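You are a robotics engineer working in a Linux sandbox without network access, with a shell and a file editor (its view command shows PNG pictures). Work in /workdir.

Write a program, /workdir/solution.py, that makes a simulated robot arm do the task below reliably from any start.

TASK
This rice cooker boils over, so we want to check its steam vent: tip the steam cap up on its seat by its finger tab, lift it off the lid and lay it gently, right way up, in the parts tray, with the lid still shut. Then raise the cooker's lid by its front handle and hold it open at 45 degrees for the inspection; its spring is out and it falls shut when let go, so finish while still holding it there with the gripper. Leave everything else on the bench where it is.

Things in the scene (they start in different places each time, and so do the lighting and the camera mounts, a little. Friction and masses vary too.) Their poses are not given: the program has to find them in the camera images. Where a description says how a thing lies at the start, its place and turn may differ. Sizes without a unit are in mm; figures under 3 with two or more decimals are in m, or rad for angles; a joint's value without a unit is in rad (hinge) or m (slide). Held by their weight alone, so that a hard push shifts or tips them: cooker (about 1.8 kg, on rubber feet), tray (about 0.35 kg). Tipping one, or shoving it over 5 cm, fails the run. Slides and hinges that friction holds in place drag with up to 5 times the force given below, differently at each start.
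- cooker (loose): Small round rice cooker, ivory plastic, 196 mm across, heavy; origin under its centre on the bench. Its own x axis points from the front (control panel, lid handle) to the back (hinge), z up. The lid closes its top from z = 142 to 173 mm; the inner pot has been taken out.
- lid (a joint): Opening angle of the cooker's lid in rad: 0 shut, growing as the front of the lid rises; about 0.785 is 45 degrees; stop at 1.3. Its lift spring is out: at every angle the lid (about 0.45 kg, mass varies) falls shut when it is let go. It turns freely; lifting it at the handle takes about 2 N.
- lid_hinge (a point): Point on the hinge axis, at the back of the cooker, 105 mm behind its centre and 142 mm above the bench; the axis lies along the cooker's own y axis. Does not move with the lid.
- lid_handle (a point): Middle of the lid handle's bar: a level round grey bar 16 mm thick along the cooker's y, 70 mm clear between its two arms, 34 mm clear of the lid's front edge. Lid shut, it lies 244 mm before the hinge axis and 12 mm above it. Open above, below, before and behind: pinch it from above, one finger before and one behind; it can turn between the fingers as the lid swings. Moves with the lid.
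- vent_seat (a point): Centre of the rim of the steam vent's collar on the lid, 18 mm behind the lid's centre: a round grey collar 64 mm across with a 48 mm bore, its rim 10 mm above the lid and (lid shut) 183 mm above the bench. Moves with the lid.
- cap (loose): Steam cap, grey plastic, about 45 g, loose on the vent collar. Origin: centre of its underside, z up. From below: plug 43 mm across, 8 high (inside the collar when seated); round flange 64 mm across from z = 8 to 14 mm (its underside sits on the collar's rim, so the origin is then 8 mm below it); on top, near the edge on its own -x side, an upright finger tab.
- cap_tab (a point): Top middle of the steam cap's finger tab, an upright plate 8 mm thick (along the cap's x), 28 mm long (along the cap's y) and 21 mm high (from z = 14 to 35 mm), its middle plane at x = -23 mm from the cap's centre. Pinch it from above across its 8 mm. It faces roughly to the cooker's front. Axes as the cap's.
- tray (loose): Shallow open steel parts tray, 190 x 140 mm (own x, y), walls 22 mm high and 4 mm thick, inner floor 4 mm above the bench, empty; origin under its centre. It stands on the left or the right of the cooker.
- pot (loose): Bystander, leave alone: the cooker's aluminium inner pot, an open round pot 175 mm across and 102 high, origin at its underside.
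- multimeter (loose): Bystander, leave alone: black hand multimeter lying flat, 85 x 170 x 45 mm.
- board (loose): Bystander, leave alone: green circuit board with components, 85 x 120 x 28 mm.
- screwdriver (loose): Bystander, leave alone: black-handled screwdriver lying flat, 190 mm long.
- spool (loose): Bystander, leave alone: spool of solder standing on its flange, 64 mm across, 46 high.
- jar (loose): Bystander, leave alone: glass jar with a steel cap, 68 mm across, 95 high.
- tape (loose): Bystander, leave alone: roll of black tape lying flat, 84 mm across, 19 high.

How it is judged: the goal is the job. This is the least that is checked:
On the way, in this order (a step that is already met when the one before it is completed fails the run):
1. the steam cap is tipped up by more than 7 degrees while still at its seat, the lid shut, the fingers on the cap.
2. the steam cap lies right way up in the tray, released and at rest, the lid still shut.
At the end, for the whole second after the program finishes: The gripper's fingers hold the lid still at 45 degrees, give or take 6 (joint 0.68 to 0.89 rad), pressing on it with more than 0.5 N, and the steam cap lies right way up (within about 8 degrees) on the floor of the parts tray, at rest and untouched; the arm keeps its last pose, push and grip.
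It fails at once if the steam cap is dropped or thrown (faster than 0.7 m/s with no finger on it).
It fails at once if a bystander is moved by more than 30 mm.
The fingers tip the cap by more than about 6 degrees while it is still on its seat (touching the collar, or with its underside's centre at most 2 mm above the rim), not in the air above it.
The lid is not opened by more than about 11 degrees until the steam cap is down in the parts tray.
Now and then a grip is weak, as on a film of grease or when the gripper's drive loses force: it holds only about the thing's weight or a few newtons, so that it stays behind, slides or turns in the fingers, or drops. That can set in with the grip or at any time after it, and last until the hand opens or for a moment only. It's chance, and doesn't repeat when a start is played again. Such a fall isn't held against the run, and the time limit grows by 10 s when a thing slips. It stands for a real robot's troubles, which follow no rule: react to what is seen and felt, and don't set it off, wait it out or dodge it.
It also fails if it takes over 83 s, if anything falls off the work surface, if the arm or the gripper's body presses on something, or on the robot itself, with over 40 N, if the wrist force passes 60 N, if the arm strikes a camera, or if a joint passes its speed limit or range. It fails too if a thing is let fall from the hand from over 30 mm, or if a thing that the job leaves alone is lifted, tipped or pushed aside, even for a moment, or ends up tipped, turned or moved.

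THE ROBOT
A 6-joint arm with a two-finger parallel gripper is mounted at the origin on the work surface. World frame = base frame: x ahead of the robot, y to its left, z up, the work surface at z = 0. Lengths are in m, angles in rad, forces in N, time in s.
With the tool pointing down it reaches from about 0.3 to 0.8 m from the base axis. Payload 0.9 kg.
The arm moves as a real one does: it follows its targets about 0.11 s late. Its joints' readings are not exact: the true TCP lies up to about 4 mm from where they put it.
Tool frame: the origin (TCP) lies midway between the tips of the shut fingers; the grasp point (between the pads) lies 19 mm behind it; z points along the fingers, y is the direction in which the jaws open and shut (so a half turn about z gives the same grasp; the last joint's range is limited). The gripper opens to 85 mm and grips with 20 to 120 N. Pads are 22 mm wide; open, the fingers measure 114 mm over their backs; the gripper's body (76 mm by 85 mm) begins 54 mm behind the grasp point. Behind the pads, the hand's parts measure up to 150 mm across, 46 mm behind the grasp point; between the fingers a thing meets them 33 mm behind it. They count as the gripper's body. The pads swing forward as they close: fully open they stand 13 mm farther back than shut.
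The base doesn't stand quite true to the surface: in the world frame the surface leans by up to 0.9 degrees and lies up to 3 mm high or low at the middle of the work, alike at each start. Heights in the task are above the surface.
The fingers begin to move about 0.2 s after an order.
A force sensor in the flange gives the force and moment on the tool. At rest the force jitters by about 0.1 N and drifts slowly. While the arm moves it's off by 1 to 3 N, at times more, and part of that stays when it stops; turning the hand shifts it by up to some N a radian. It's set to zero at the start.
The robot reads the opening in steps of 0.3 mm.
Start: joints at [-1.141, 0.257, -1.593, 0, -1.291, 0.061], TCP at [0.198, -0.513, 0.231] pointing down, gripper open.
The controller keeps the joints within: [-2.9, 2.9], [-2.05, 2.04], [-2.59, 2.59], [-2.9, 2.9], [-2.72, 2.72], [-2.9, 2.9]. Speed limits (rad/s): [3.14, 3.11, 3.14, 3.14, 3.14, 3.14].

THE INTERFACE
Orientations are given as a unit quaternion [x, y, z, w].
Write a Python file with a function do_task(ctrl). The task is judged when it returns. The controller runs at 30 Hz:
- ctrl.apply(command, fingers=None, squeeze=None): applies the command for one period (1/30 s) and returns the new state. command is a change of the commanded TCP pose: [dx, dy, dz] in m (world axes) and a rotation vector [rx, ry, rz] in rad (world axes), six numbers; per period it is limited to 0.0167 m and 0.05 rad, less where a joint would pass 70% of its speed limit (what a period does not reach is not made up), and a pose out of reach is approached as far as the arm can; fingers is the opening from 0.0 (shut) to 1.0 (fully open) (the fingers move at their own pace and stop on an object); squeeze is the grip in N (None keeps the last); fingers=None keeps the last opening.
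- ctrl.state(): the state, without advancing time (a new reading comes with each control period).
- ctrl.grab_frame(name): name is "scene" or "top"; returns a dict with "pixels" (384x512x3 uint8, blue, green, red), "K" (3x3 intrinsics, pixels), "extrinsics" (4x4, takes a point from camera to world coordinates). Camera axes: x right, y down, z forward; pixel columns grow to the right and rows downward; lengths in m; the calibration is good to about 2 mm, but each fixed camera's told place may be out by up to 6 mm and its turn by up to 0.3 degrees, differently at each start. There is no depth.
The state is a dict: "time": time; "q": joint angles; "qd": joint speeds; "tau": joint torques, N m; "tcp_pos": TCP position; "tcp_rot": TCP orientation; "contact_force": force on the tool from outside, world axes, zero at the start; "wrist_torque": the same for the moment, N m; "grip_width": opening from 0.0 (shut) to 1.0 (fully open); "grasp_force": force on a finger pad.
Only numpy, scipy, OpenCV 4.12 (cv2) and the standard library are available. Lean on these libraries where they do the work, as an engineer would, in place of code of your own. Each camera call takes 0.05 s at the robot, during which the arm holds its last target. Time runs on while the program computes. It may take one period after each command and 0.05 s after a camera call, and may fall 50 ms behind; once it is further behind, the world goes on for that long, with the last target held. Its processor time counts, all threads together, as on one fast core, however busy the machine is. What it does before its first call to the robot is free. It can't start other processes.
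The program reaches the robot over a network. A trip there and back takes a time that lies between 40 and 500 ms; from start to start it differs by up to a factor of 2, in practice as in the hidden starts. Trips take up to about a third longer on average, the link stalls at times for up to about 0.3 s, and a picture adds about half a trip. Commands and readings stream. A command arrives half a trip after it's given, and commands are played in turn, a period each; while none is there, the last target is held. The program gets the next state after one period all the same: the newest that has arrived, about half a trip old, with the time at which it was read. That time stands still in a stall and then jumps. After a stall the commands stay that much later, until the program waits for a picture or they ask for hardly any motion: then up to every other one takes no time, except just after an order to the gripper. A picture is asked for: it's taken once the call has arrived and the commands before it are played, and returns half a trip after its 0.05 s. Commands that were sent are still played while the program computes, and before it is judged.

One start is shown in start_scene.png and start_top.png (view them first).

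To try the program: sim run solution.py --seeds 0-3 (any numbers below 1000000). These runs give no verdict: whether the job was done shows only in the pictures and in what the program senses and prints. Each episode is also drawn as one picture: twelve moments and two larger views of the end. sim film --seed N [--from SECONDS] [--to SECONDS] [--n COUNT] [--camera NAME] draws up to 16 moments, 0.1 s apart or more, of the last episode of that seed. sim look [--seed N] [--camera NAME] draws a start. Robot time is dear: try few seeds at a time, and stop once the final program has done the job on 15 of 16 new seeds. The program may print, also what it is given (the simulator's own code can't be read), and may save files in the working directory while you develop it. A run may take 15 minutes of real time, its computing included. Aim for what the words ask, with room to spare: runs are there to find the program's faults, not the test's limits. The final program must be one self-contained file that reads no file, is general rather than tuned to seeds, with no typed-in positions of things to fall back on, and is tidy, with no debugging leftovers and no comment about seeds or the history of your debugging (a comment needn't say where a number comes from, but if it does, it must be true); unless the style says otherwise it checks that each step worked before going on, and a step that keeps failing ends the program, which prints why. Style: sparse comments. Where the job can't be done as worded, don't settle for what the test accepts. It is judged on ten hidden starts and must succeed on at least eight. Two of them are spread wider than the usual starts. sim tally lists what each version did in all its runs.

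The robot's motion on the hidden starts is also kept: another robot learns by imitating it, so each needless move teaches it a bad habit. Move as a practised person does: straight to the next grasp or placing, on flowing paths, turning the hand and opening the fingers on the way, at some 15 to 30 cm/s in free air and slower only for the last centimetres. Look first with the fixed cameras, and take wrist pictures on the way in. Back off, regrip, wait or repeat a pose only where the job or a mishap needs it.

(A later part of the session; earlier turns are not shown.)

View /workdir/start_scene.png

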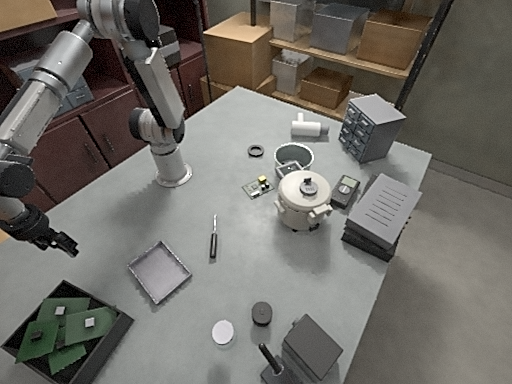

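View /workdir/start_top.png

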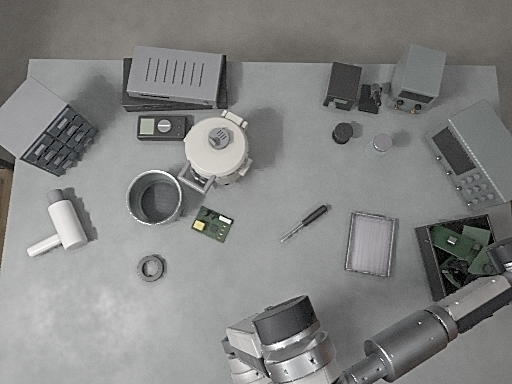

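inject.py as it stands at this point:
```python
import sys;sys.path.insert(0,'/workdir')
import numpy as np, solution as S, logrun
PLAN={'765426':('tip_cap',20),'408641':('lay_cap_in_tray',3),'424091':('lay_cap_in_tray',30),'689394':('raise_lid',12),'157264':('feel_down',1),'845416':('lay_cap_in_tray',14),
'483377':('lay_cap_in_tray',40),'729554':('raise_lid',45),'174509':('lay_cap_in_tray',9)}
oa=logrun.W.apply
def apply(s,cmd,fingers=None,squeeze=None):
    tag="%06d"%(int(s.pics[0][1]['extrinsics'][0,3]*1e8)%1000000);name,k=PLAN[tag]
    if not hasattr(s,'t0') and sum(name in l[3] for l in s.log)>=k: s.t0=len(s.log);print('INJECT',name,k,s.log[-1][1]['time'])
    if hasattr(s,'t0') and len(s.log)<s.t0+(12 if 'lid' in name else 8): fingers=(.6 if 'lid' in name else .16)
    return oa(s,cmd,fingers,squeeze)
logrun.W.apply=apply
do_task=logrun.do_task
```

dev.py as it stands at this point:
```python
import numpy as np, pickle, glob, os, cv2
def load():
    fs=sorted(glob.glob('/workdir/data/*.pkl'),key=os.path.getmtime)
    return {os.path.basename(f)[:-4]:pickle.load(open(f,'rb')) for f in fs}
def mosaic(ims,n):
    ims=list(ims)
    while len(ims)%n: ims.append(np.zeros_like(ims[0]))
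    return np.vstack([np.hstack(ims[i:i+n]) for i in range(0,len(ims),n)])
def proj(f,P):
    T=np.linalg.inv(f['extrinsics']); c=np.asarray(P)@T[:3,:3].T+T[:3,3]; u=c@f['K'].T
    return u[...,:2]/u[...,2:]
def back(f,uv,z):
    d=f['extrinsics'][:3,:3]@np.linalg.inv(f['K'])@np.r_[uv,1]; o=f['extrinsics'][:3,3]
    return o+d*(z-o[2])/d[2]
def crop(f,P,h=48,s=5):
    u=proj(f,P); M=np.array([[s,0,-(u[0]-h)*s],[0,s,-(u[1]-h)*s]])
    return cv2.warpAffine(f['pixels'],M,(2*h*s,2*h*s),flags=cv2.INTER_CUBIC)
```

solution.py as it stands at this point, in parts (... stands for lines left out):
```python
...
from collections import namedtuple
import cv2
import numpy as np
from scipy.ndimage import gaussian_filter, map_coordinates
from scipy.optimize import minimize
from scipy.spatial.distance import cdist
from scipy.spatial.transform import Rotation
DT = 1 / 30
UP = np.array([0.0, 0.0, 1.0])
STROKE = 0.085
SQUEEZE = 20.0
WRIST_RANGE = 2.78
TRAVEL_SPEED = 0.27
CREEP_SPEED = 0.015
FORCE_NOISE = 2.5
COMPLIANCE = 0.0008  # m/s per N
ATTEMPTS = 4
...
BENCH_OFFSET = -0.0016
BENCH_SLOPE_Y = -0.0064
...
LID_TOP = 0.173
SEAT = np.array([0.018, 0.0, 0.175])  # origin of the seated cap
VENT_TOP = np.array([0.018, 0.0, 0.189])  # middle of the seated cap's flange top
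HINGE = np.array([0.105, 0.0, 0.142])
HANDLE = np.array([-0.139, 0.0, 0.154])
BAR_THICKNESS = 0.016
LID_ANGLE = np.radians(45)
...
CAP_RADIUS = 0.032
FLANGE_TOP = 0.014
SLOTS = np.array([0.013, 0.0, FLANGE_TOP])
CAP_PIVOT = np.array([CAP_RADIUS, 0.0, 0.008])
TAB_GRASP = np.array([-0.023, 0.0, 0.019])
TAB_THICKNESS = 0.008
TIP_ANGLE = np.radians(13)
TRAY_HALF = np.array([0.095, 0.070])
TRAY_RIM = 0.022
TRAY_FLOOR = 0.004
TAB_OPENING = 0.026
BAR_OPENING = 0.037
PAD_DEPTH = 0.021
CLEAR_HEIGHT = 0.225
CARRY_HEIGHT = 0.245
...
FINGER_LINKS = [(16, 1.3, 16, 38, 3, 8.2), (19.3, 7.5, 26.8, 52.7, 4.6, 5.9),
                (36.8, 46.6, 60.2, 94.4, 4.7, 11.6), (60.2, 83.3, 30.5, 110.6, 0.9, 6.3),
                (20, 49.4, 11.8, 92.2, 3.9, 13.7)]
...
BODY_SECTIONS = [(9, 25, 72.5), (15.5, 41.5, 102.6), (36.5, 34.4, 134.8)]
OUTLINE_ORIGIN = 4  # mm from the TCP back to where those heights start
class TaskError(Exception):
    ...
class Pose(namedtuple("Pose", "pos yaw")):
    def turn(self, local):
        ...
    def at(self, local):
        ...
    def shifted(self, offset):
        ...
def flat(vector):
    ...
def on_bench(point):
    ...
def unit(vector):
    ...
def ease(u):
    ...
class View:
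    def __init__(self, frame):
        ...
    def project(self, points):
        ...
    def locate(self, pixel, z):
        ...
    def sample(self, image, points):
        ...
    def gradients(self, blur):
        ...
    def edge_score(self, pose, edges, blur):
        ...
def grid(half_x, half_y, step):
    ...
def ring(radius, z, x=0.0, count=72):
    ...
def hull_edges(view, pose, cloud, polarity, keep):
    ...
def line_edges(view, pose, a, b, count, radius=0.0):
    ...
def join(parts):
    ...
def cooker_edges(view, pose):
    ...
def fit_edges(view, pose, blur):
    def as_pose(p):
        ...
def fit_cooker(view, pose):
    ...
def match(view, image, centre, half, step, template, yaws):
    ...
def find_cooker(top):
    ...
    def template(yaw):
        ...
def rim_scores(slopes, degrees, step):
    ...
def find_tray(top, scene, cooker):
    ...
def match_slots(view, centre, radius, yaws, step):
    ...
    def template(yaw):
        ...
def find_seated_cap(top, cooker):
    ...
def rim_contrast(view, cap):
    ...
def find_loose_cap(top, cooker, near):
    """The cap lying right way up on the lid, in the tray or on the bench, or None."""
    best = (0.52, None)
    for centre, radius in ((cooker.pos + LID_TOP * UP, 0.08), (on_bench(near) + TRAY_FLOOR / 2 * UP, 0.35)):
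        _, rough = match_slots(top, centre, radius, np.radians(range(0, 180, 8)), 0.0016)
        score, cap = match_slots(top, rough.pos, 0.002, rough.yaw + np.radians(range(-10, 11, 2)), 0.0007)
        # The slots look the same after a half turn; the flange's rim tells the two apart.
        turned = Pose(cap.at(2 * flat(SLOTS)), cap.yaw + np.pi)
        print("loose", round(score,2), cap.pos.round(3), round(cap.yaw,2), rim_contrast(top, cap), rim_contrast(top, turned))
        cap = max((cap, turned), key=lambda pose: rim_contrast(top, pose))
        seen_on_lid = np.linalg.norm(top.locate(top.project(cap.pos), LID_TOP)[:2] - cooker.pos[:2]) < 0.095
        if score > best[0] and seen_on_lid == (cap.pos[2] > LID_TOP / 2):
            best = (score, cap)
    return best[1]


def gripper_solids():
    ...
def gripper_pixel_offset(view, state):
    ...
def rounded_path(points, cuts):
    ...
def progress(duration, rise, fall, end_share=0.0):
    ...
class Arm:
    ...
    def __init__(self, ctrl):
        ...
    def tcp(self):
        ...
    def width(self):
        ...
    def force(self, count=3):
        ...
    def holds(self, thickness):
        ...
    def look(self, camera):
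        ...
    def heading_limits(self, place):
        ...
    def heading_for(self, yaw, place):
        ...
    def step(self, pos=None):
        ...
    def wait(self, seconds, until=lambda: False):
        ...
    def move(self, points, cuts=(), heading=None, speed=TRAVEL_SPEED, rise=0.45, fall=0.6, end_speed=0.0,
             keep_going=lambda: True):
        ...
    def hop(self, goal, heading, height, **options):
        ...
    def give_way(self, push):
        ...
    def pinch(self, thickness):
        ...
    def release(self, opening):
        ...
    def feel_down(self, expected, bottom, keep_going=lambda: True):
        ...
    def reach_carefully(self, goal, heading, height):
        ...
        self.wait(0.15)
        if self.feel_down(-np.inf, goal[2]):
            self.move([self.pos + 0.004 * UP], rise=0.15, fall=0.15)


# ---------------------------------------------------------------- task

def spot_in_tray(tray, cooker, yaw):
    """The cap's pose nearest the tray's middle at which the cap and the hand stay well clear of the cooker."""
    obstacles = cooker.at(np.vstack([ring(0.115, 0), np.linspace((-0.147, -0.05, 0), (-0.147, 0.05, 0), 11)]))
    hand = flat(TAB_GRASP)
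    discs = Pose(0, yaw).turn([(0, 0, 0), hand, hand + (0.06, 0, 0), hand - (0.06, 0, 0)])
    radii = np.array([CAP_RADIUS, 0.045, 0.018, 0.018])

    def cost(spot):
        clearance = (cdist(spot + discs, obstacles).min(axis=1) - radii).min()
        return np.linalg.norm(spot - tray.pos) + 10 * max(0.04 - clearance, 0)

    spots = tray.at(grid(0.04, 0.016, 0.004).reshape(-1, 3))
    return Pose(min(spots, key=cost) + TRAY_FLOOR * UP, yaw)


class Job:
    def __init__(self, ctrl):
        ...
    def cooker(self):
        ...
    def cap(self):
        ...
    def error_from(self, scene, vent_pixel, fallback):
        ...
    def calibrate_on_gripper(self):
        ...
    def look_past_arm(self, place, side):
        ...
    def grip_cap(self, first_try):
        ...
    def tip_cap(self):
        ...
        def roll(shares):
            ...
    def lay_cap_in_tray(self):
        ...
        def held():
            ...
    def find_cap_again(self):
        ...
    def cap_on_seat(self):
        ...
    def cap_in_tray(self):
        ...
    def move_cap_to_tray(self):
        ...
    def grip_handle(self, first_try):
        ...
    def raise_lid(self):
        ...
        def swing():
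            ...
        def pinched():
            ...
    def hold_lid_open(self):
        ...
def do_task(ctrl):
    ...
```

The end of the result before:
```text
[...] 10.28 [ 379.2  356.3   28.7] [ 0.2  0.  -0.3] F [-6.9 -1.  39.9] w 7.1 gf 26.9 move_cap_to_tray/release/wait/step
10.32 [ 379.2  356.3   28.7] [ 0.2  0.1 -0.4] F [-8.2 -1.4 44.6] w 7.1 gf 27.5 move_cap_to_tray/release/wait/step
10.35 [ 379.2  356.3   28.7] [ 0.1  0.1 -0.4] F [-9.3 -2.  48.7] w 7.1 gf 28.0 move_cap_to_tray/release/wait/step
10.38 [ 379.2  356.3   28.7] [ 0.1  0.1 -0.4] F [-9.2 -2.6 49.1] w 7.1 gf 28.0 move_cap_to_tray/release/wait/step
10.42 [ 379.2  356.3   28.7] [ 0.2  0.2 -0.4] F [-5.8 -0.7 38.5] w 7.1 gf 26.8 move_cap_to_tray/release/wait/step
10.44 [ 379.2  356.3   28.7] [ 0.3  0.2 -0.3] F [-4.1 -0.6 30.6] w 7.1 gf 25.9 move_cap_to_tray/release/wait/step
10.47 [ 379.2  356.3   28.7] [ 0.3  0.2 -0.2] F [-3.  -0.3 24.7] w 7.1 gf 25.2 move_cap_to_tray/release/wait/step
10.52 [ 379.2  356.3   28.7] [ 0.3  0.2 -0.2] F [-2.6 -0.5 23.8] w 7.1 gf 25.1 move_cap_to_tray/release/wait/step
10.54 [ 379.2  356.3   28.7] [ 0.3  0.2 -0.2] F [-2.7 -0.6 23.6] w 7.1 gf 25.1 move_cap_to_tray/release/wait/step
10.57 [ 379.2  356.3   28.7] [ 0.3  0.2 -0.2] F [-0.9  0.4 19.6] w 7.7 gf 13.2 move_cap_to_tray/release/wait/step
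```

```bash
cd /workdir; python3 - <<'E'
import re
s=open('solution.py').read()
def rep(a,b):
    global s
    assert a in s,a
    s=s.replace(a,b)
def cut(a,b,new):
    global s
    i=s.index(a);j=s.index(b,i) if b else len(s);s=s[:i]+new+s[j:]
s=re.sub(r'\n *print\(f?"(tray score|cap score|hand score|top error|touch|loose).*','',s)
rep("best = (0.52, None)","best = (1.25, None)")
rep("        seen_on_lid =","        score += 0.2 * min(rim_contrast(top, cap), 3.7)\n        seen_on_lid =")
cut("def spot_in_tray","class Job",'''def clearance(cap, cooker):
    """Level distance from the cooker to the cap and to a hand that pinches its tab."""
    obstacles = cooker.at(np.vstack([ring(0.115, 0), np.linspace((-0.147, -0.05, 0), (-0.147, 0.05, 0), 11)]))
    discs = cap.at([(0, 0, 0), TAB_GRASP, TAB_GRASP + (0.06, 0, 0), TAB_GRASP - (0.06, 0, 0)])
    radii = np.array([CAP_RADIUS, 0.045, 0.018, 0.018])
    return (cdist(flat(discs), flat(obstacles)).min(axis=1) - radii).min()


def spot_in_tray(tray, cooker, yaw):
    """The cap's pose nearest the tray's middle that keeps well clear of the cooker."""
    spots = [Pose(p, yaw) for p in tray.at(grid(0.04, 0.016, 0.004).reshape(-1, 3) + TRAY_FLOOR * UP)]
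    return min(spots, key=lambda s: np.linalg.norm(flat(s.pos - tray.pos)) + 10 * max(0.04 - clearance(s, cooker), 0))


''')
rep('''            laid = (''','''            if self.cap.pos[2] < TRAY_RIM and clearance(self.cap, self.cooker) < -0.01:
                raise TaskError("the steam cap lies too close to the cooker to be reached")
            laid = (''')
open('solution.py','w').write(s)
E
sim run inject.py --seeds 0,1,3 || sim run inject.py --seeds 0-1; cat solution.py
```

```text
seed 0: ran (28.23 s, 0.78 s of it while the program computed)
  peaks (forces smoothed over 0.04 s; joint_speed as a share of its limit): {'wrist_N': 17.6, 'joint_speed': 0.39}
  printed:
    INJECT lay_cap_in_tray 40 7.2333
    The steam cap slipped or was missed; looking for it.
    The steam cap is in the tray and the lid is held open.
    tag 483377
seed 1: ran (25.47 s, 0.62 s of it while the program computed)
  peaks (forces smoothed over 0.04 s; joint_speed as a share of its limit): {'wrist_N': 17.37, 'joint_speed': 0.23}
  printed:
    INJECT raise_lid 45 15.5167
    The lid's handle slipped or was missed.
    The steam cap is in the tray and the lid is held open.
    tag 729554
seed 3: ran (26.68 s, 0.79 s of it while the program computed)
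  peaks (forces smoothed over 0.04 s; joint_speed as a share of its limit): {'wrist_N': 18.75, 'joint_speed': 0.39}
  printed:
    INJECT lay_cap_in_tray 9 6.4083
    The steam cap slipped or was missed; looking for it.
    The steam cap is in the tray and the lid is held open.
    tag 174509
seed 0 drawn, picture: /workdir/pics/film_38_0.png
seed 1 drawn, picture: /workdir/pics/film_38_1.png
seed 3 drawn, picture: /workdir/pics/film_38_3.png
3 run
"""Move a rice cooker's steam cap to the parts tray, then hold its lid open at 45 degrees."""
from collections import namedtuple

import cv2
import numpy as np
from scipy.ndimage import gaussian_filter, map_coordinates
from scipy.optimize import minimize
from scipy.spatial.distance import cdist
from scipy.spatial.transform import Rotation

DT = 1 / 30
UP = np.array([0.0, 0.0, 1.0])
STROKE = 0.085
SQUEEZE = 20.0
WRIST_RANGE = 2.78
TRAVEL_SPEED = 0.27
CREEP_SPEED = 0.015
FORCE_NOISE = 2.5
COMPLIANCE = 0.0008  # m/s per N
ATTEMPTS = 4

# The base's fixed lean to the bench, measured by touch.
BENCH_OFFSET = -0.0016
BENCH_SLOPE_Y = -0.0064

# Cooker frame
LID_TOP = 0.173
SEAT = np.array([0.018, 0.0, 0.175])  # origin of the seated cap
VENT_TOP = np.array([0.018, 0.0, 0.189])  # middle of the seated cap's flange top
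HINGE = np.array([0.105, 0.0, 0.142])
HANDLE = np.array([-0.139, 0.0, 0.154])
BAR_THICKNESS = 0.016
LID_ANGLE = np.radians(45)

# Cap frame
CAP_RADIUS = 0.032
FLANGE_TOP = 0.014
SLOTS = np.array([0.013, 0.0, FLANGE_TOP])
CAP_PIVOT = np.array([CAP_RADIUS, 0.0, 0.008])
TAB_GRASP = np.array([-0.023, 0.0, 0.019])
TAB_THICKNESS = 0.008
TIP_ANGLE = np.radians(13)

TRAY_HALF = np.array([0.095, 0.070])
TRAY_RIM = 0.022
TRAY_FLOOR = 0.004

TAB_OPENING = 0.026
BAR_OPENING = 0.037
PAD_DEPTH = 0.021
CLEAR_HEIGHT = 0.225
CARRY_HEIGHT = 0.245

# One finger's links at TAB_OPENING, in mm: two ends (y, height), half thickness, half width.
FINGER_LINKS = [(16, 1.3, 16, 38, 3, 8.2), (19.3, 7.5, 26.8, 52.7, 4.6, 5.9),
                (36.8, 46.6, 60.2, 94.4, 4.7, 11.6), (60.2, 83.3, 30.5, 110.6, 0.9, 6.3),
                (20, 49.4, 11.8, 92.2, 3.9, 13.7)]
# Sections of the gripper's body, in mm: half width in x and y, height.
BODY_SECTIONS = [(9, 25, 72.5), (15.5, 41.5, 102.6), (36.5, 34.4, 134.8)]
OUTLINE_ORIGIN = 4  # mm from the TCP back to where those heights start


class TaskError(Exception):
    pass


class Pose(namedtuple("Pose", "pos yaw")):
    def turn(self, local):
        c, s = np.cos(self.yaw), np.sin(self.yaw)
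        return np.asarray(local, float) @ np.array([[c, s, 0], [-s, c, 0], [0, 0, 1]])

    def at(self, local):
        return self.pos + self.turn(local)

    def shifted(self, offset):
        return Pose(self.pos + offset, self.yaw)


def flat(vector):
    return vector * [1, 1, 0]


def on_bench(point):
    return np.array([point[0], point[1], BENCH_OFFSET + BENCH_SLOPE_Y * point[1]])


def unit(vector):
    return vector / max(np.linalg.norm(vector), 1e-9)


def ease(u):
    u = np.clip(u, 0, 1)
    return u * u * (3 - 2 * u)


# ---------------------------------------------------------------- vision

class View:
    def __init__(self, frame):
        self.bgr = frame["pixels"].astype(np.float32)
        self.grey = self.bgr.mean(axis=2)
        self.K = np.asarray(frame["K"], float)
        pose = np.asarray(frame["extrinsics"], float)
        self.axes, self.eye = pose[:3, :3], pose[:3, 3]
        self._gradients = {}

    def project(self, points):
        p = (points - self.eye) @ self.axes @ self.K.T
        return p[..., :2] / p[..., 2:]

    def locate(self, pixel, z):
        ray = self.axes @ np.linalg.solve(self.K, [*pixel, 1])
        return self.eye + ray * (z - self.eye[2]) / ray[2]

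    def sample(self, image, points):
        uv = self.project(points).astype(np.float32)
        return cv2.remap(image, uv, None, cv2.INTER_CUBIC, borderMode=cv2.BORDER_REPLICATE)

    def gradients(self, blur):
        if blur not in self._gradients:
            self._gradients[blur] = [gaussian_filter(self.grey, blur, order=o) for o in ((0, 1), (1, 0))]
        return self._gradients[blur]

    def edge_score(self, pose, edges, blur):
        """Mean contrast across model edges; polarity is 1 if brighter outside, -1 if darker, 0 if unknown."""
        points, normals, polarity = edges
        rows_cols = self.project(pose.at(points)).T[::-1]
        slope = sum(map_coordinates(g, rows_cols, order=1) * n for g, n in zip(self.gradients(blur), normals.T))
        return np.arcsinh(np.where(polarity == 0, abs(slope), slope * polarity) / 5).mean()


def grid(half_x, half_y, step):
    nx, ny = round(half_x / step), round(half_y / step)
    x, y = np.meshgrid(np.arange(-nx, nx + 1) * step, np.arange(-ny, ny + 1) * step)
    return np.dstack([x, y, np.zeros_like(x)])


def ring(radius, z, x=0.0, count=72):
    a = np.linspace(0, 2 * np.pi, count, endpoint=False)
    return np.c_[x + radius * np.cos(a), radius * np.sin(a), np.full(count, z)]


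def hull_edges(view, pose, cloud, polarity, keep):
    uv = view.project(pose.at(cloud))
    order = cv2.convexHull(uv.astype(np.float32), returnPoints=False)[:, 0]
    along = np.roll(uv[order], -1, 0) - np.roll(uv[order], 1, 0)
    normals = along[:, ::-1] * [1, -1] / np.linalg.norm(along, axis=1, keepdims=True)
    kept = keep(*cloud[order].T)
    return cloud[order][kept], normals[kept], np.full(kept.sum(), polarity)


def line_edges(view, pose, a, b, count, radius=0.0):
    """Edges of a straight line, or of both flanks of a rod."""
    points = np.linspace(a, b, count)
    along = unit(np.diff(view.project(pose.at([a, b])), axis=0)[0])
    if radius:
        sight = Pose(0, -pose.yaw).turn(view.eye - pose.at(a))
        flank = radius * unit(np.cross(np.subtract(b, a), sight))
        points = np.vstack([points + flank, points - flank])
    return points, np.tile([along[1], -along[0]], (len(points), 1)), np.zeros(len(points))


def join(parts):
    return [np.concatenate(column) for column in zip(*parts)]


def cooker_edges(view, pose):
    lid = np.vstack([ring(0.094, 0.144), ring(0.094, 0.152), ring(0.0875, LID_TOP)])
    vent = np.vstack([ring(0.033, z, SEAT[0], 48) for z in (0.176, VENT_TOP[2])])
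    x, _, z = HANDLE
    parts = [hull_edges(view, pose, lid, -1, lambda x, y, z: (z > 0.15) & ((x < 0) | (abs(y) > 0.05))),
             hull_edges(view, pose, vent, 1, lambda x, y, z: x > 0),
             line_edges(view, pose, (x, -0.033, z), (x, 0.033, z), 12, 0.0077)]
    parts += [line_edges(view, pose, (-0.13, y, z), (-0.095, y, z), 7, 0.0055) for y in (-0.043, 0.043)]
    if pose.turn([1, 0, 0]) @ (view.eye - pose.pos) < 0:
        parts.append(line_edges(view, pose, (0.117, -0.025, 0.157), (0.117, 0.025, 0.157), 10))
        parts += [line_edges(view, pose, (0.098, y, 0.148), (0.114, y, 0.148), 4) for y in (-0.043, 0.043)]
    return join(parts)


def fit_edges(view, pose, blur):
    def as_pose(p):
        return Pose(on_bench(p), p[2])

    edges = cooker_edges(view, pose)
    start = np.r_[pose.pos[:2], pose.yaw]
    simplex = start + blur * np.vstack([np.zeros(3), np.diag([0.002, 0.002, 0.02])])
    fit = minimize(lambda p: -view.edge_score(as_pose(p), edges, blur), start,
                   method="Nelder-Mead", options=dict(initial_simplex=simplex, xatol=3e-4, fatol=1e-3))
    return -fit.fun, as_pose(fit.x)


def fit_cooker(view, pose):
    """Refine the pose from coarse to fine, trying several turns about the vent."""
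    for blur, turns in ((3.0, [0]), (1.6, [-0.2, -0.1, 0, 0.1, 0.2]), (0.8, [-0.06, -0.03, 0, 0.03, 0.06])):
        starts = [Pose(Pose(pose.at(SEAT), pose.yaw + turn).at(-SEAT), pose.yaw + turn) for turn in turns]
        _, pose = max((fit_edges(view, start, blur) for start in starts), key=lambda fit: fit[0])
    return pose


def match(view, image, centre, half, step, template, yaws):
    """Best correlation of a level pattern with the image, over place and turn."""
    area = grid(*half, step) + centre
    picture = view.sample(image, area)
    best = (-1.0, None)
    for yaw in yaws:
        pattern = template(yaw).astype(np.float32)
        _, score, _, (col, row) = cv2.minMaxLoc(cv2.matchTemplate(picture, pattern, cv2.TM_CCOEFF_NORMED))
        if score > best[0]:
            best = (score, Pose(area[row + len(pattern) // 2, col + len(pattern) // 2], yaw))
    return best


def find_cooker(top):
    step = 0.005
    patch = grid(0.13, 0.13, step)

    def template(yaw):
        x, y, _ = Pose(0, -yaw).turn(patch).transpose(2, 0, 1)
        ivory = (np.hypot(x, y) < 0.097) | ((x > 0) & (x < 0.115) & (abs(y) < 0.04))
        return ivory & (np.hypot(x - 0.023, y) > 0.033)

    ivory = cv2.blur(top.grey + 3 * (top.bgr[..., 2] - top.bgr[..., 0]), (2, 2))
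    score, rough = match(top, ivory, [0.55, 0, 0.168], (0.4, 0.55), step, template, np.radians(range(-96, 97, 8)))
    if score < 0.45:
        raise TaskError("cannot find the cooker")
    return fit_cooker(top, Pose(on_bench(rough.pos), rough.yaw))


def rim_scores(slopes, degrees, step):
    """How well each place suits a tray at this turn: four clear sides round a plain inside."""
    gx, gy = slopes
    size = gx.shape[::-1]
    side = int(np.hypot(*size))
    warp = cv2.getRotationMatrix2D((size[0] / 2, size[1] / 2), degrees, 1)
    warp[:, 2] += (side - np.array(size)) / 2
    c, s = float(np.cos(np.radians(degrees))), float(np.sin(np.radians(degrees)))
    u, v = (cv2.warpAffine(np.tanh(abs(g) / 25), warp, (side, side)) for g in (c * gx + s * gy, c * gy - s * gx))
    a, b = np.round((TRAY_HALF - 0.002) / step).astype(int)
    ends = cv2.blur(u - 0.5 * v, (3, 2 * b - 5))
    flanks = cv2.blur(v - 0.5 * u, (2 * a - 5, 3))
    sides = [np.roll(ends, a, 1), np.roll(ends, -a, 1), np.roll(flanks, b, 0), np.roll(flanks, -b, 0)]
    clutter = cv2.blur(np.maximum(u, v), (2 * a - 13, 2 * b - 13))
    scores = sum(sides) / 4 + np.minimum.reduce(sides) - clutter
    return cv2.warpAffine(scores, warp, size, flags=cv2.WARP_INVERSE_MAP)


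def find_tray(top, scene, cooker):
    step = 0.004
    area = grid(0.4, 0.65, step) + [0.5, 0, TRAY_RIM]
    top_slopes, scene_slopes = ([cv2.Sobel(view.sample(view.grey, area), cv2.CV_32F, *order, ksize=1)
                                 for order in ((1, 0), (0, 1))] for view in (top, scene))
    reach = np.linalg.norm(area[..., :2], axis=2)
    apart = np.linalg.norm(area[..., :2] - cooker.pos[:2], axis=2)
    allowed = ((reach > 0.25) & (reach < 0.85) & (apart > 0.15) & (apart < 0.75)).astype(np.uint8)

    # Behind the cooker the scene camera has no say.
    outline = scene.project(cooker.at(np.vstack([ring(0.1, 0), ring(0.1, LID_TOP)])))
    hidden = cv2.fillConvexPoly(np.zeros_like(scene.grey), cv2.convexHull(outline.astype(np.int32)), 1)
    weight = 0.5 * np.clip(1 - 4 * cv2.blur(scene.sample(hidden, area), (45, 45)), 0, 1)

    best = (-np.inf, None)
    for degrees in range(0, 180, 4):
        in_scene = cv2.dilate(rim_scores(scene_slopes, degrees, step), np.ones((5, 5)))
        scores = (1 - weight) * rim_scores(top_slopes, degrees, step) + weight * in_scene
        _, score, _, (col, row) = cv2.minMaxLoc(scores, allowed)
        if score > best[0]:
            best = (score, Pose(on_bench(area[row, col]), np.radians(degrees)))
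    if best[0] < 0.42:
        raise TaskError("cannot find the tray")
    return best[1]


def match_slots(view, centre, radius, yaws, step):
    """Find the cap, with its origin near centre, by the four slots in its flange."""
    patch = grid(0.018, 0.018, step)

    def template(yaw):
        x, y, _ = Pose(0, -yaw).turn(patch).transpose(2, 0, 1)
        slots = sum(np.exp(-0.5 * ((y - c) / 0.0016) ** 2) for c in (-0.012, -0.004, 0.004, 0.012))
        pattern = -slots * np.clip((0.0105 - abs(x)) / 0.003, 0, 1)
        return pattern - gaussian_filter(pattern, 0.004 / step)

    detail = np.clip(view.grey - gaussian_filter(view.grey, 1.3), -25, 8)
    half = radius + 0.034
    score, slots = match(view, detail, centre + FLANGE_TOP * UP, (half, half), step, template, yaws)
    return score, Pose(slots.at(-SLOTS), slots.yaw)


def find_seated_cap(top, cooker):
    yaws = cooker.yaw + np.radians(range(-70, 71, 2))
    score, cap = match_slots(top, cooker.at(SEAT), 0.002, yaws, 0.0007)
    if score < 0.4:
        raise TaskError("cannot see the steam cap on its seat")
    return Pose(cooker.at(SEAT), cap.yaw)


def rim_contrast(view, cap):
    band = np.array([ring(CAP_RADIUS + d, FLANGE_TOP) for d in np.linspace(-0.004, 0.004, 5)])
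    return np.log1p(np.ptp(view.sample(view.grey, cap.at(band)), axis=0)).mean()


def find_loose_cap(top, cooker, near):
    """The cap lying right way up on the lid, in the tray or on the bench, or None."""
    best = (1.25, None)
    for centre, radius in ((cooker.pos + LID_TOP * UP, 0.08), (on_bench(near) + TRAY_FLOOR / 2 * UP, 0.35)):
        _, rough = match_slots(top, centre, radius, np.radians(range(0, 180, 8)), 0.0016)
        score, cap = match_slots(top, rough.pos, 0.002, rough.yaw + np.radians(range(-10, 11, 2)), 0.0007)
        # The slots look the same after a half turn; the flange's rim tells the two apart.
        turned = Pose(cap.at(2 * flat(SLOTS)), cap.yaw + np.pi)
        cap = max((cap, turned), key=lambda pose: rim_contrast(top, pose))
        score += 0.2 * min(rim_contrast(top, cap), 3.7)
        seen_on_lid = np.linalg.norm(top.locate(top.project(cap.pos), LID_TOP)[:2] - cooker.pos[:2]) < 0.095
        if score > best[0] and seen_on_lid == (cap.pos[2] > LID_TOP / 2):
            best = (score, cap)
    return best[1]


def gripper_solids():
    solids = []
    for y0, h0, y1, h1, thick, wide in FINGER_LINKS:
        ny, nh = thick * unit(np.array([h0 - h1, y1 - y0]))
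        link = np.array([(x, y + k * ny, -h - k * nh)
                         for x in (-wide, wide) for y, h in ((y0, h0), (y1, h1)) for k in (-1, 1)])
        solids += [link, link * [1, -1, 1]]
    solids.append(np.vstack([ring(1, -h, count=24) * [a, b, 1] for a, b, h in BODY_SECTIONS]))
    return [(solid - OUTLINE_ORIGIN * UP) / 1000 for solid in solids]


def gripper_pixel_offset(view, state):
    """How far the gripper appears from where the joints and the calibration put it, or None if unclear."""
    zoom, half, search = 4, 36, 6
< truncated lines 358-407 >
...= np.zeros(3)
        self.opening = STROKE
        self.forces = [np.zeros(3)]
        self.rest = np.zeros(3)

    @property
    def tcp(self):
        return np.asarray(self.state["tcp_pos"])

    @property
    def width(self):
        return self.state["grip_width"] * STROKE

    def force(self, count=3):
        return np.mean(self.forces[-count:], axis=0)

    def holds(self, thickness):
        return self.width > thickness / 2

    def look(self, camera):
        view = View(self.ctrl.grab_frame(camera))
        self.state = self.ctrl.state()
        return view

    def heading_limits(self, place):
        middle = self.wrist_zero + np.arctan2(place[1], place[0])
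        return middle - WRIST_RANGE, middle + WRIST_RANGE

    def heading_for(self, yaw, place):
        """The nearest heading along yaw that keeps the last joint in range at this place."""
        low, high = self.heading_limits(place)
        options = [h for h in yaw + np.pi * np.arange(-4, 5) if low < h < high]
        return min(options, key=lambda h: abs(h - self.heading))

    def step(self, pos=None):
        pos = self.pos if pos is None else pos
        rotation = Rotation.from_rotvec(self.lean) * Rotation.from_euler("xz", [np.pi, self.heading - np.pi / 2])
        command = np.r_[pos - self.pos, (rotation * self.rotation.inv()).as_rotvec()]
        self.state = self.ctrl.apply(command, fingers=self.opening / STROKE, squeeze=SQUEEZE)
        self.pos, self.rotation = pos, rotation
        self.forces.append(np.asarray(self.state["contact_force"]))

    def wait(self, seconds, until=lambda: False):
        for _ in range(round(seconds / DT)):
            if until():
                return True
            self.step()
        return until()

    def move(self, points, cuts=(), heading=None, speed=TRAVEL_SPEED, rise=0.45, fall=0.6, end_speed=0.0,
             keep_going=lambda: True):
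        """Follow a path, turning and righting the hand on the way. Brakes and returns False if told to stop."""
        path = rounded_path([self.pos, *points], cuts)
        way = np.r_[0, np.cumsum(np.linalg.norm(np.diff(path, axis=0), axis=1))]
        first_heading, first_lean = self.heading, self.lean
        turn = 0 if heading is None else heading - first_heading
        cruise = max(way[-1] / speed, abs(turn) / 0.65)
        margin = min(0.025 / max(way[-1], 1e-6), 0.15)
        share, brake = 0.0, 1.0
        shares = progress(cruise + (rise + fall) / 2, rise, fall, end_speed / speed)
        for advance in np.diff(shares, prepend=0):
            if brake < 1 or not keep_going():
                brake -= 0.125
                if brake <= 0:
                    break
            share += brake * advance
            turned = ease((share - margin) / (1 - 2 * margin))
            self.heading, self.lean = first_heading + turned * turn, (1 - turned) * first_lean
            self.step(np.array([np.interp(share * way[-1], way, axis) for axis in path.T]))
        return brake == 1

    def hop(self, goal, heading, height, **options):
        """Up if need be, across at the given height and down to the goal, in one sweep."""
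        across = np.linalg.norm(flat(goal - self.pos))
        drop = max(height - goal[2], 0)
        points, cuts = [goal + drop * UP, goal], [(0.45 * across, 0.65 * drop)]
        if self.pos[2] < CLEAR_HEIGHT:
            climb = height - self.pos[2]
            points.insert(0, self.pos + climb * UP)
            cuts.insert(0, (0.65 * climb, 0.45 * across))
        return self.move(points, cuts, heading, **options)

    def give_way(self, push):
        """This period's small move that eases a push."""
        return unit(push) * min(max(np.linalg.norm(push) - FORCE_NOISE, 0) * COMPLIANCE, 0.008) * DT

    def pinch(self, thickness):
        """Close on a part, giving way to it. True if it is between the pads."""
        untouched = self.width - 0.001
        self.opening = 0.0
        self.rest = self.force(3)
        widths, shut_for = [], 0.0
        for _ in range(60):
            if self.width > untouched:
                self.rest = self.force(4)
            push = self.force(2) - self.rest
            self.step(self.pos + self.give_way(push))
            widths.append(self.width)
            if self.width < thickness + 0.004 and len(widths) > 2 and np.ptp(widths[-2:]) < 0.0004:
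                shut_for += DT
                if np.linalg.norm(flat(push)) < 8 or shut_for > 0.7:
                    break
        return abs(self.width - thickness) < 0.004

    def release(self, opening):
        gripped = self.width
        self.opening = opening
        self.wait(1.0, until=lambda: self.width > gripped + 0.002)

    def feel_down(self, expected, bottom, keep_going=lambda: True):
        """Sink until something bears the hand, slowest near the expected height. True on a touch.

        The command never gets far ahead of the arm, which bounds the force when the link stalls."""
        rest = self.force(5)[2]
        while self.pos[2] > bottom and keep_going():
            if self.force(1)[2] - rest > FORCE_NOISE + 0.5:
                self.step(np.r_[self.pos[:2], max(self.pos[2], self.tcp[2] + 0.0008)])
                return True
            speed = np.clip(6 * (self.pos[2] - expected), 0.006, CREEP_SPEED)
            ahead = self.tcp[2] - self.pos[2] > 0.002 + 0.35 * speed
            self.step(self.pos - UP * (0.003 if ahead else speed) * DT)
        return False

    def reach_carefully(self, goal, heading, height):
        """Come down to a grasp whose surroundings are in doubt, stopping short of whatever is met."""
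        self.hop(goal + 0.03 * UP, heading, height, end_speed=CREEP_SPEED)
        self.wait(0.15)
        if self.feel_down(-np.inf, goal[2]):
            self.move([self.pos + 0.004 * UP], rise=0.15, fall=0.15)


# ---------------------------------------------------------------- task

def clearance(cap, cooker):
    """Level distance from the cooker to the cap and to a hand that pinches its tab."""
    obstacles = cooker.at(np.vstack([ring(0.115, 0), np.linspace((-0.147, -0.05, 0), (-0.147, 0.05, 0), 11)]))
    discs = cap.at([(0, 0, 0), TAB_GRASP, TAB_GRASP + (0.06, 0, 0), TAB_GRASP - (0.06, 0, 0)])
    radii = np.array([CAP_RADIUS, 0.045, 0.018, 0.018])
    return (cdist(flat(discs), flat(obstacles)).min(axis=1) - radii).min()


def spot_in_tray(tray, cooker, yaw):
    """The cap's pose nearest the tray's middle that keeps well clear of the cooker."""
    spots = [Pose(p, yaw) for p in tray.at(grid(0.04, 0.016, 0.004).reshape(-1, 3) + TRAY_FLOOR * UP)]
    return min(spots, key=lambda s: np.linalg.norm(flat(s.pos - tray.pos)) + 10 * max(0.04 - clearance(s, cooker), 0))


class Job:
    def __init__(self, ctrl):
        self.arm = Arm(ctrl)
        top, scene = self.arm.look("top"), self.arm.look("scene")
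        # Poses are kept as the top camera sees them; top_error takes them to where the arm finds them.
        self.seen_cooker = find_cooker(top)
        self.seen_tray = find_tray(top, scene, self.seen_cooker)
        self.seen_cap = find_seated_cap(top, self.seen_cooker)
        self.vent_pixel = scene.project(fit_cooker(scene, self.seen_cooker).at(VENT_TOP))
        self.top_error = self.error_from(scene, self.vent_pixel, fallback=np.zeros(3)) / 2
        self.tipped = False

    @property
    def cooker(self):
        return self.seen_cooker.shifted(self.top_error)

    @property
    def cap(self):
        return self.seen_cap.shifted(self.top_error)

    def error_from(self, scene, vent_pixel, fallback):
        vent = self.seen_cooker.at(VENT_TOP)
        error = scene.locate(vent_pixel, vent[2]) - vent
        return error if np.linalg.norm(error) < 0.025 else fallback

    def calibrate_on_gripper(self):
        """Refer the vent's place to the gripper, as both appear in the scene camera."""
        scene = self.arm.look("scene")
        offset = gripper_pixel_offset(scene, self.arm.state)
        if offset is not None:
            self.top_error = self.error_from(scene, self.vent_pixel - offset, fallback=self.top_error)

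    def look_past_arm(self, place, side):
        """Swing the arm out of the top camera's view of a place and take a picture."""
        arm = self.arm
        goal = Pose(0, np.arctan2(place[1], place[0]) + 0.6 * side).at([0.45, 0, CARRY_HEIGHT])
        arm.hop(goal, np.clip(arm.heading, *arm.heading_limits(goal)), CARRY_HEIGHT)
        return arm.look("top")

    def grip_cap(self, first_try):
        arm = self.arm
        tab = self.cap.at(TAB_GRASP)
        heading = arm.heading_for(self.cap.yaw, tab)
        arm.opening = TAB_OPENING
        if first_try:
            arm.hop(tab + 0.04 * UP, heading, CARRY_HEIGHT)
            arm.wait(0.1)
            self.calibrate_on_gripper()
            arm.move([self.cap.at(TAB_GRASP)], speed=0.1, rise=0.25, fall=0.45)
        else:
            arm.reach_carefully(tab, heading, CARRY_HEIGHT)
        return arm.pinch(TAB_THICKNESS)

    def tip_cap(self):
        """Roll the cap up about the far edge of its flange. True if the tab stayed flat between the pads."""
        arm = self.arm
        lever, axis = self.cap.turn(TAB_GRASP - CAP_PIVOT), self.cap.turn([0, 1, 0])
        pivot = arm.pos - lever

        def roll(shares):
            for share in shares:
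                arm.lean = share * TIP_ANGLE * axis
                arm.step(pivot + Rotation.from_rotvec(arm.lean).apply(lever))

        shares = progress(0.85, 0.35, 0.4)
        roll(shares)
        if arm.width > TAB_THICKNESS + 0.0015:
            roll(1 - shares)
            return False
        self.tipped = True
        return arm.holds(TAB_THICKNESS)

    def lay_cap_in_tray(self):
        """True if the cap was felt to land at the height of the tray's floor."""
        arm = self.arm
        tray = self.seen_tray.shifted(self.top_error)
        heading = np.clip(arm.heading_for(self.cooker.yaw, self.cooker.at(HANDLE)), *arm.heading_limits(tray.pos))
        goal = spot_in_tray(tray, self.cooker, self.cap.yaw + heading - arm.heading).at(TAB_GRASP)

        def held():
            return arm.holds(TAB_THICKNESS)

        if not arm.hop(goal + 0.014 * UP, heading, CARRY_HEIGHT, fall=0.7, end_speed=CREEP_SPEED, keep_going=held):
            return False
        touched = arm.feel_down(goal[2], goal[2] - 0.012, held)
        return touched and held() and abs(arm.tcp[2] - goal[2]) < 0.006

    def find_cap_again(self):
        place = self.arm.pos
        from_tray = np.sign(np.cross(self.seen_tray.pos, self.seen_cooker.pos)[2])
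        for side in (from_tray, -from_tray):
            cap = find_loose_cap(self.look_past_arm(place, side), self.seen_cooker, place)
            if cap is not None:
                self.seen_cap = cap
                return
        raise TaskError("the steam cap is not to be seen lying right way up, so its tab cannot be pinched")

    def cap_on_seat(self):
        return np.linalg.norm(self.seen_cap.pos - self.seen_cooker.at(SEAT)) < 0.012

    def cap_in_tray(self):
        offset = Pose(0, -self.seen_tray.yaw).turn(self.seen_cap.pos - self.seen_tray.pos)
        return offset[2] < TRAY_RIM and np.all(abs(offset[:2]) < TRAY_HALF - CAP_RADIUS - 0.004)

    def move_cap_to_tray(self):
        for attempt in range(ATTEMPTS):
            if not (self.tipped or self.cap_on_seat()):
                raise TaskError("the steam cap left its seat before it was tipped")
            if self.cap.pos[2] < TRAY_RIM and clearance(self.cap, self.cooker) < -0.01:
                raise TaskError("the steam cap lies too close to the cooker to be reached")
            laid = (self.grip_cap(first_try=attempt == 0)
                    and (not self.cap_on_seat() or self.tip_cap())
                    and self.lay_cap_in_tray())
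            self.arm.release(TAB_OPENING)
            if laid:
                return
            print("The steam cap slipped or was missed; looking for it.")
            self.find_cap_again()
            if self.tipped and self.cap_in_tray():
                return
        raise TaskError("could not bring the steam cap to the tray")

    def grip_handle(self, first_try):
        arm = self.arm
        goal = self.cooker.at(HANDLE) - PAD_DEPTH * UP
        heading = arm.heading_for(self.cooker.yaw, goal)
        arm.opening = BAR_OPENING
        if first_try:
            arm.hop(goal, heading, CLEAR_HEIGHT, fall=0.9)
        else:
            arm.reach_carefully(goal, heading, CLEAR_HEIGHT)
        return arm.pos[2] < goal[2] + 0.01 and arm.pinch(BAR_THICKNESS)

    def raise_lid(self):
        """Carry the bar along its arc with the hand upright. True if it is still firmly held at the top."""
        arm = self.arm
        lever, axis = self.cooker.turn(HANDLE - HINGE), self.cooker.turn([0, 1, 0])
        pivot, angle = arm.pos - lever, 0.0

        def swing():
            """Go to the angle, giving way along the lid and the bar. Returns the strain felt."""
            nonlocal pivot
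            spoke = Rotation.from_rotvec(angle * axis).apply(lever)
            push = arm.force(3) - arm.rest
            strain = unit(spoke) * (push @ unit(spoke)) + axis * (push @ axis)
            pivot = pivot + arm.give_way(strain)
            rolled = angle * BAR_THICKNESS / 2  # the bar rolls down the front pad
            arm.step(pivot + spoke + rolled * UP)
            return np.linalg.norm(strain)

        def pinched():
            return abs(arm.width - BAR_THICKNESS) < 0.008

        for share in progress(2.1, 0.6, 0.9):
            if not pinched():
                break
            angle = share * LID_ANGLE
            swing()
        else:
            for held_for in np.arange(0, 2.0, DT):
                if not pinched() or (swing() < FORCE_NOISE + 1 and held_for > 0.6):
                    break
            if pinched() and arm.state["grasp_force"] > 1:
                return True
        # A lid that is only loosely held is lowered before the hand opens.
        for angle in angle * (1 - progress(2.0, 0.5, 0.8)):
            if not arm.holds(BAR_THICKNESS):
                break
            swing()
        return False

    def hold_lid_open(self):
        for attempt in range(ATTEMPTS):
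            gripped = self.grip_handle(first_try=attempt == 0)
            if gripped and self.raise_lid():
                return
            print("The lid's handle slipped or was missed.")
            self.arm.release(BAR_OPENING)
            if not gripped:
                place = self.seen_cooker.pos
                self.seen_cooker = fit_cooker(self.look_past_arm(place, -np.sign(place[1]) or 1), self.seen_cooker)
        raise TaskError("could not hold the lid open")


def do_task(ctrl):
    try:
        job = Job(ctrl)
        job.move_cap_to_tray()
        job.hold_lid_open()
        print("The steam cap is in the tray and the lid is held open.")
    except TaskError as error:
        print(f"Stopped: {error}.")
```

```bash
cd /workdir; python3 - <<'E'
s=open('solution.py').read()
a='''            self.heading, self.lean = first_heading + turned * turn, (1 - turned) * first_lean
            self.step(np.array([np.interp(share * way[-1], way, axis) for axis in path.T]))
'''
assert a in s
s=s.replace(a,'''            pos = np.array([np.interp(share * way[-1], way, axis) for axis in path.T])
            self.heading = np.clip(first_heading + turned * turn, *self.heading_limits(pos))
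            self.lean = (1 - turned) * first_lean
            self.step(pos)
''')
s=s.replace('''            if until():
                return True
            self.step()
        return until()
''','''            if until():
                break
            self.step()
''').replace("which bounds the force when","which limits the force when")
open('solution.py','w').write(s)
E
sim run solution.py --seeds 100-107 | tee o1.txt
cat > ends.py <<'E'
from dev import *
import sys,re
fs=re.findall(r'picture: (\S+)',open(sys.argv[1]).read())
cv2.imwrite('b.png',mosaic([np.hstack([i[700:1060,60:540],i[700:1060,680:1100]]) for i in map(cv2.imread,fs)],2))
E
python3 ends.py o1.txt
```

View /workdir/b.png

```text
seed 100: ran (19.37 s, 0.68 s of it while the program computed)
  peaks (forces smoothed over 0.04 s; joint_speed as a share of its limit): {'wrist_N': 13.21, 'joint_speed': 0.25}
  printed:
    The steam cap is in the tray and the lid is held open.
seed 101: ran (20.42 s, 0.68 s of it while the program computed)
  peaks (forces smoothed over 0.04 s; joint_speed as a share of its limit): {'wrist_N': 24.86, 'joint_speed': 0.3}
  printed:
    The steam cap is in the tray and the lid is held open.
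seed 102: ran (20.12 s, 0.72 s of it while the program computed)
  peaks (forces smoothed over 0.04 s; joint_speed as a share of its limit): {'wrist_N': 10.39, 'joint_speed': 0.29}
  printed:
    The steam cap is in the tray and the lid is held open.
seed 103: ran (20.49 s, 0.74 s of it while the program computed)
  peaks (forces smoothed over 0.04 s; joint_speed as a share of its limit): {'wrist_N': 9.85, 'joint_speed': 0.21}
  printed:
    The steam cap is in the tray and the lid is held open.
seed 104: ran (18.77 s, 0.69 s of it while the program computed)
  peaks (forces smoothed over 0.04 s; joint_speed as a share of its limit): {'wrist_N': 13.34, 'joint_speed': 0.32}
  printed:
    The steam cap is in the tray and the lid is held open.
seed 105: ran (19.08 s, 0.68 s of it while the program computed)
  peaks (forces smoothed over 0.04 s; joint_speed as a share of its limit): {'wrist_N': 15.88, 'joint_speed': 0.21}
  printed:
    The steam cap is in the tray and the lid is held open.
seed 106: ran (19.68 s, 0.69 s of it while the program computed)
  peaks (forces smoothed over 0.04 s; joint_speed as a share of its limit): {'wrist_N': 10.8, 'joint_speed': 0.32}
  printed:
    The steam cap is in the tray and the lid is held open.
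seed 107: ran (17.69 s, 0.72 s of it while the program computed)
  peaks (forces smoothed over 0.04 s; joint_speed as a share of its limit): {'wrist_N': 15.44, 'joint_speed': 0.21}
  printed:
    The steam cap is in the tray and the lid is held open.
seed 100 drawn, picture: /workdir/pics/film_46_100.png
seed 101 drawn, picture: /workdir/pics/film_46_101.png
seed 102 drawn, picture: /workdir/pics/film_46_102.png
seed 103 drawn, picture: /workdir/pics/film_46_103.png
seed 104 drawn, picture: /workdir/pics/film_46_104.png
seed 105 drawn, picture: /workdir/pics/film_46_105.png
seed 106 drawn, picture: /workdir/pics/film_46_106.png
seed 107 drawn, picture: /workdir/pics/film_46_107.png
8 run
```

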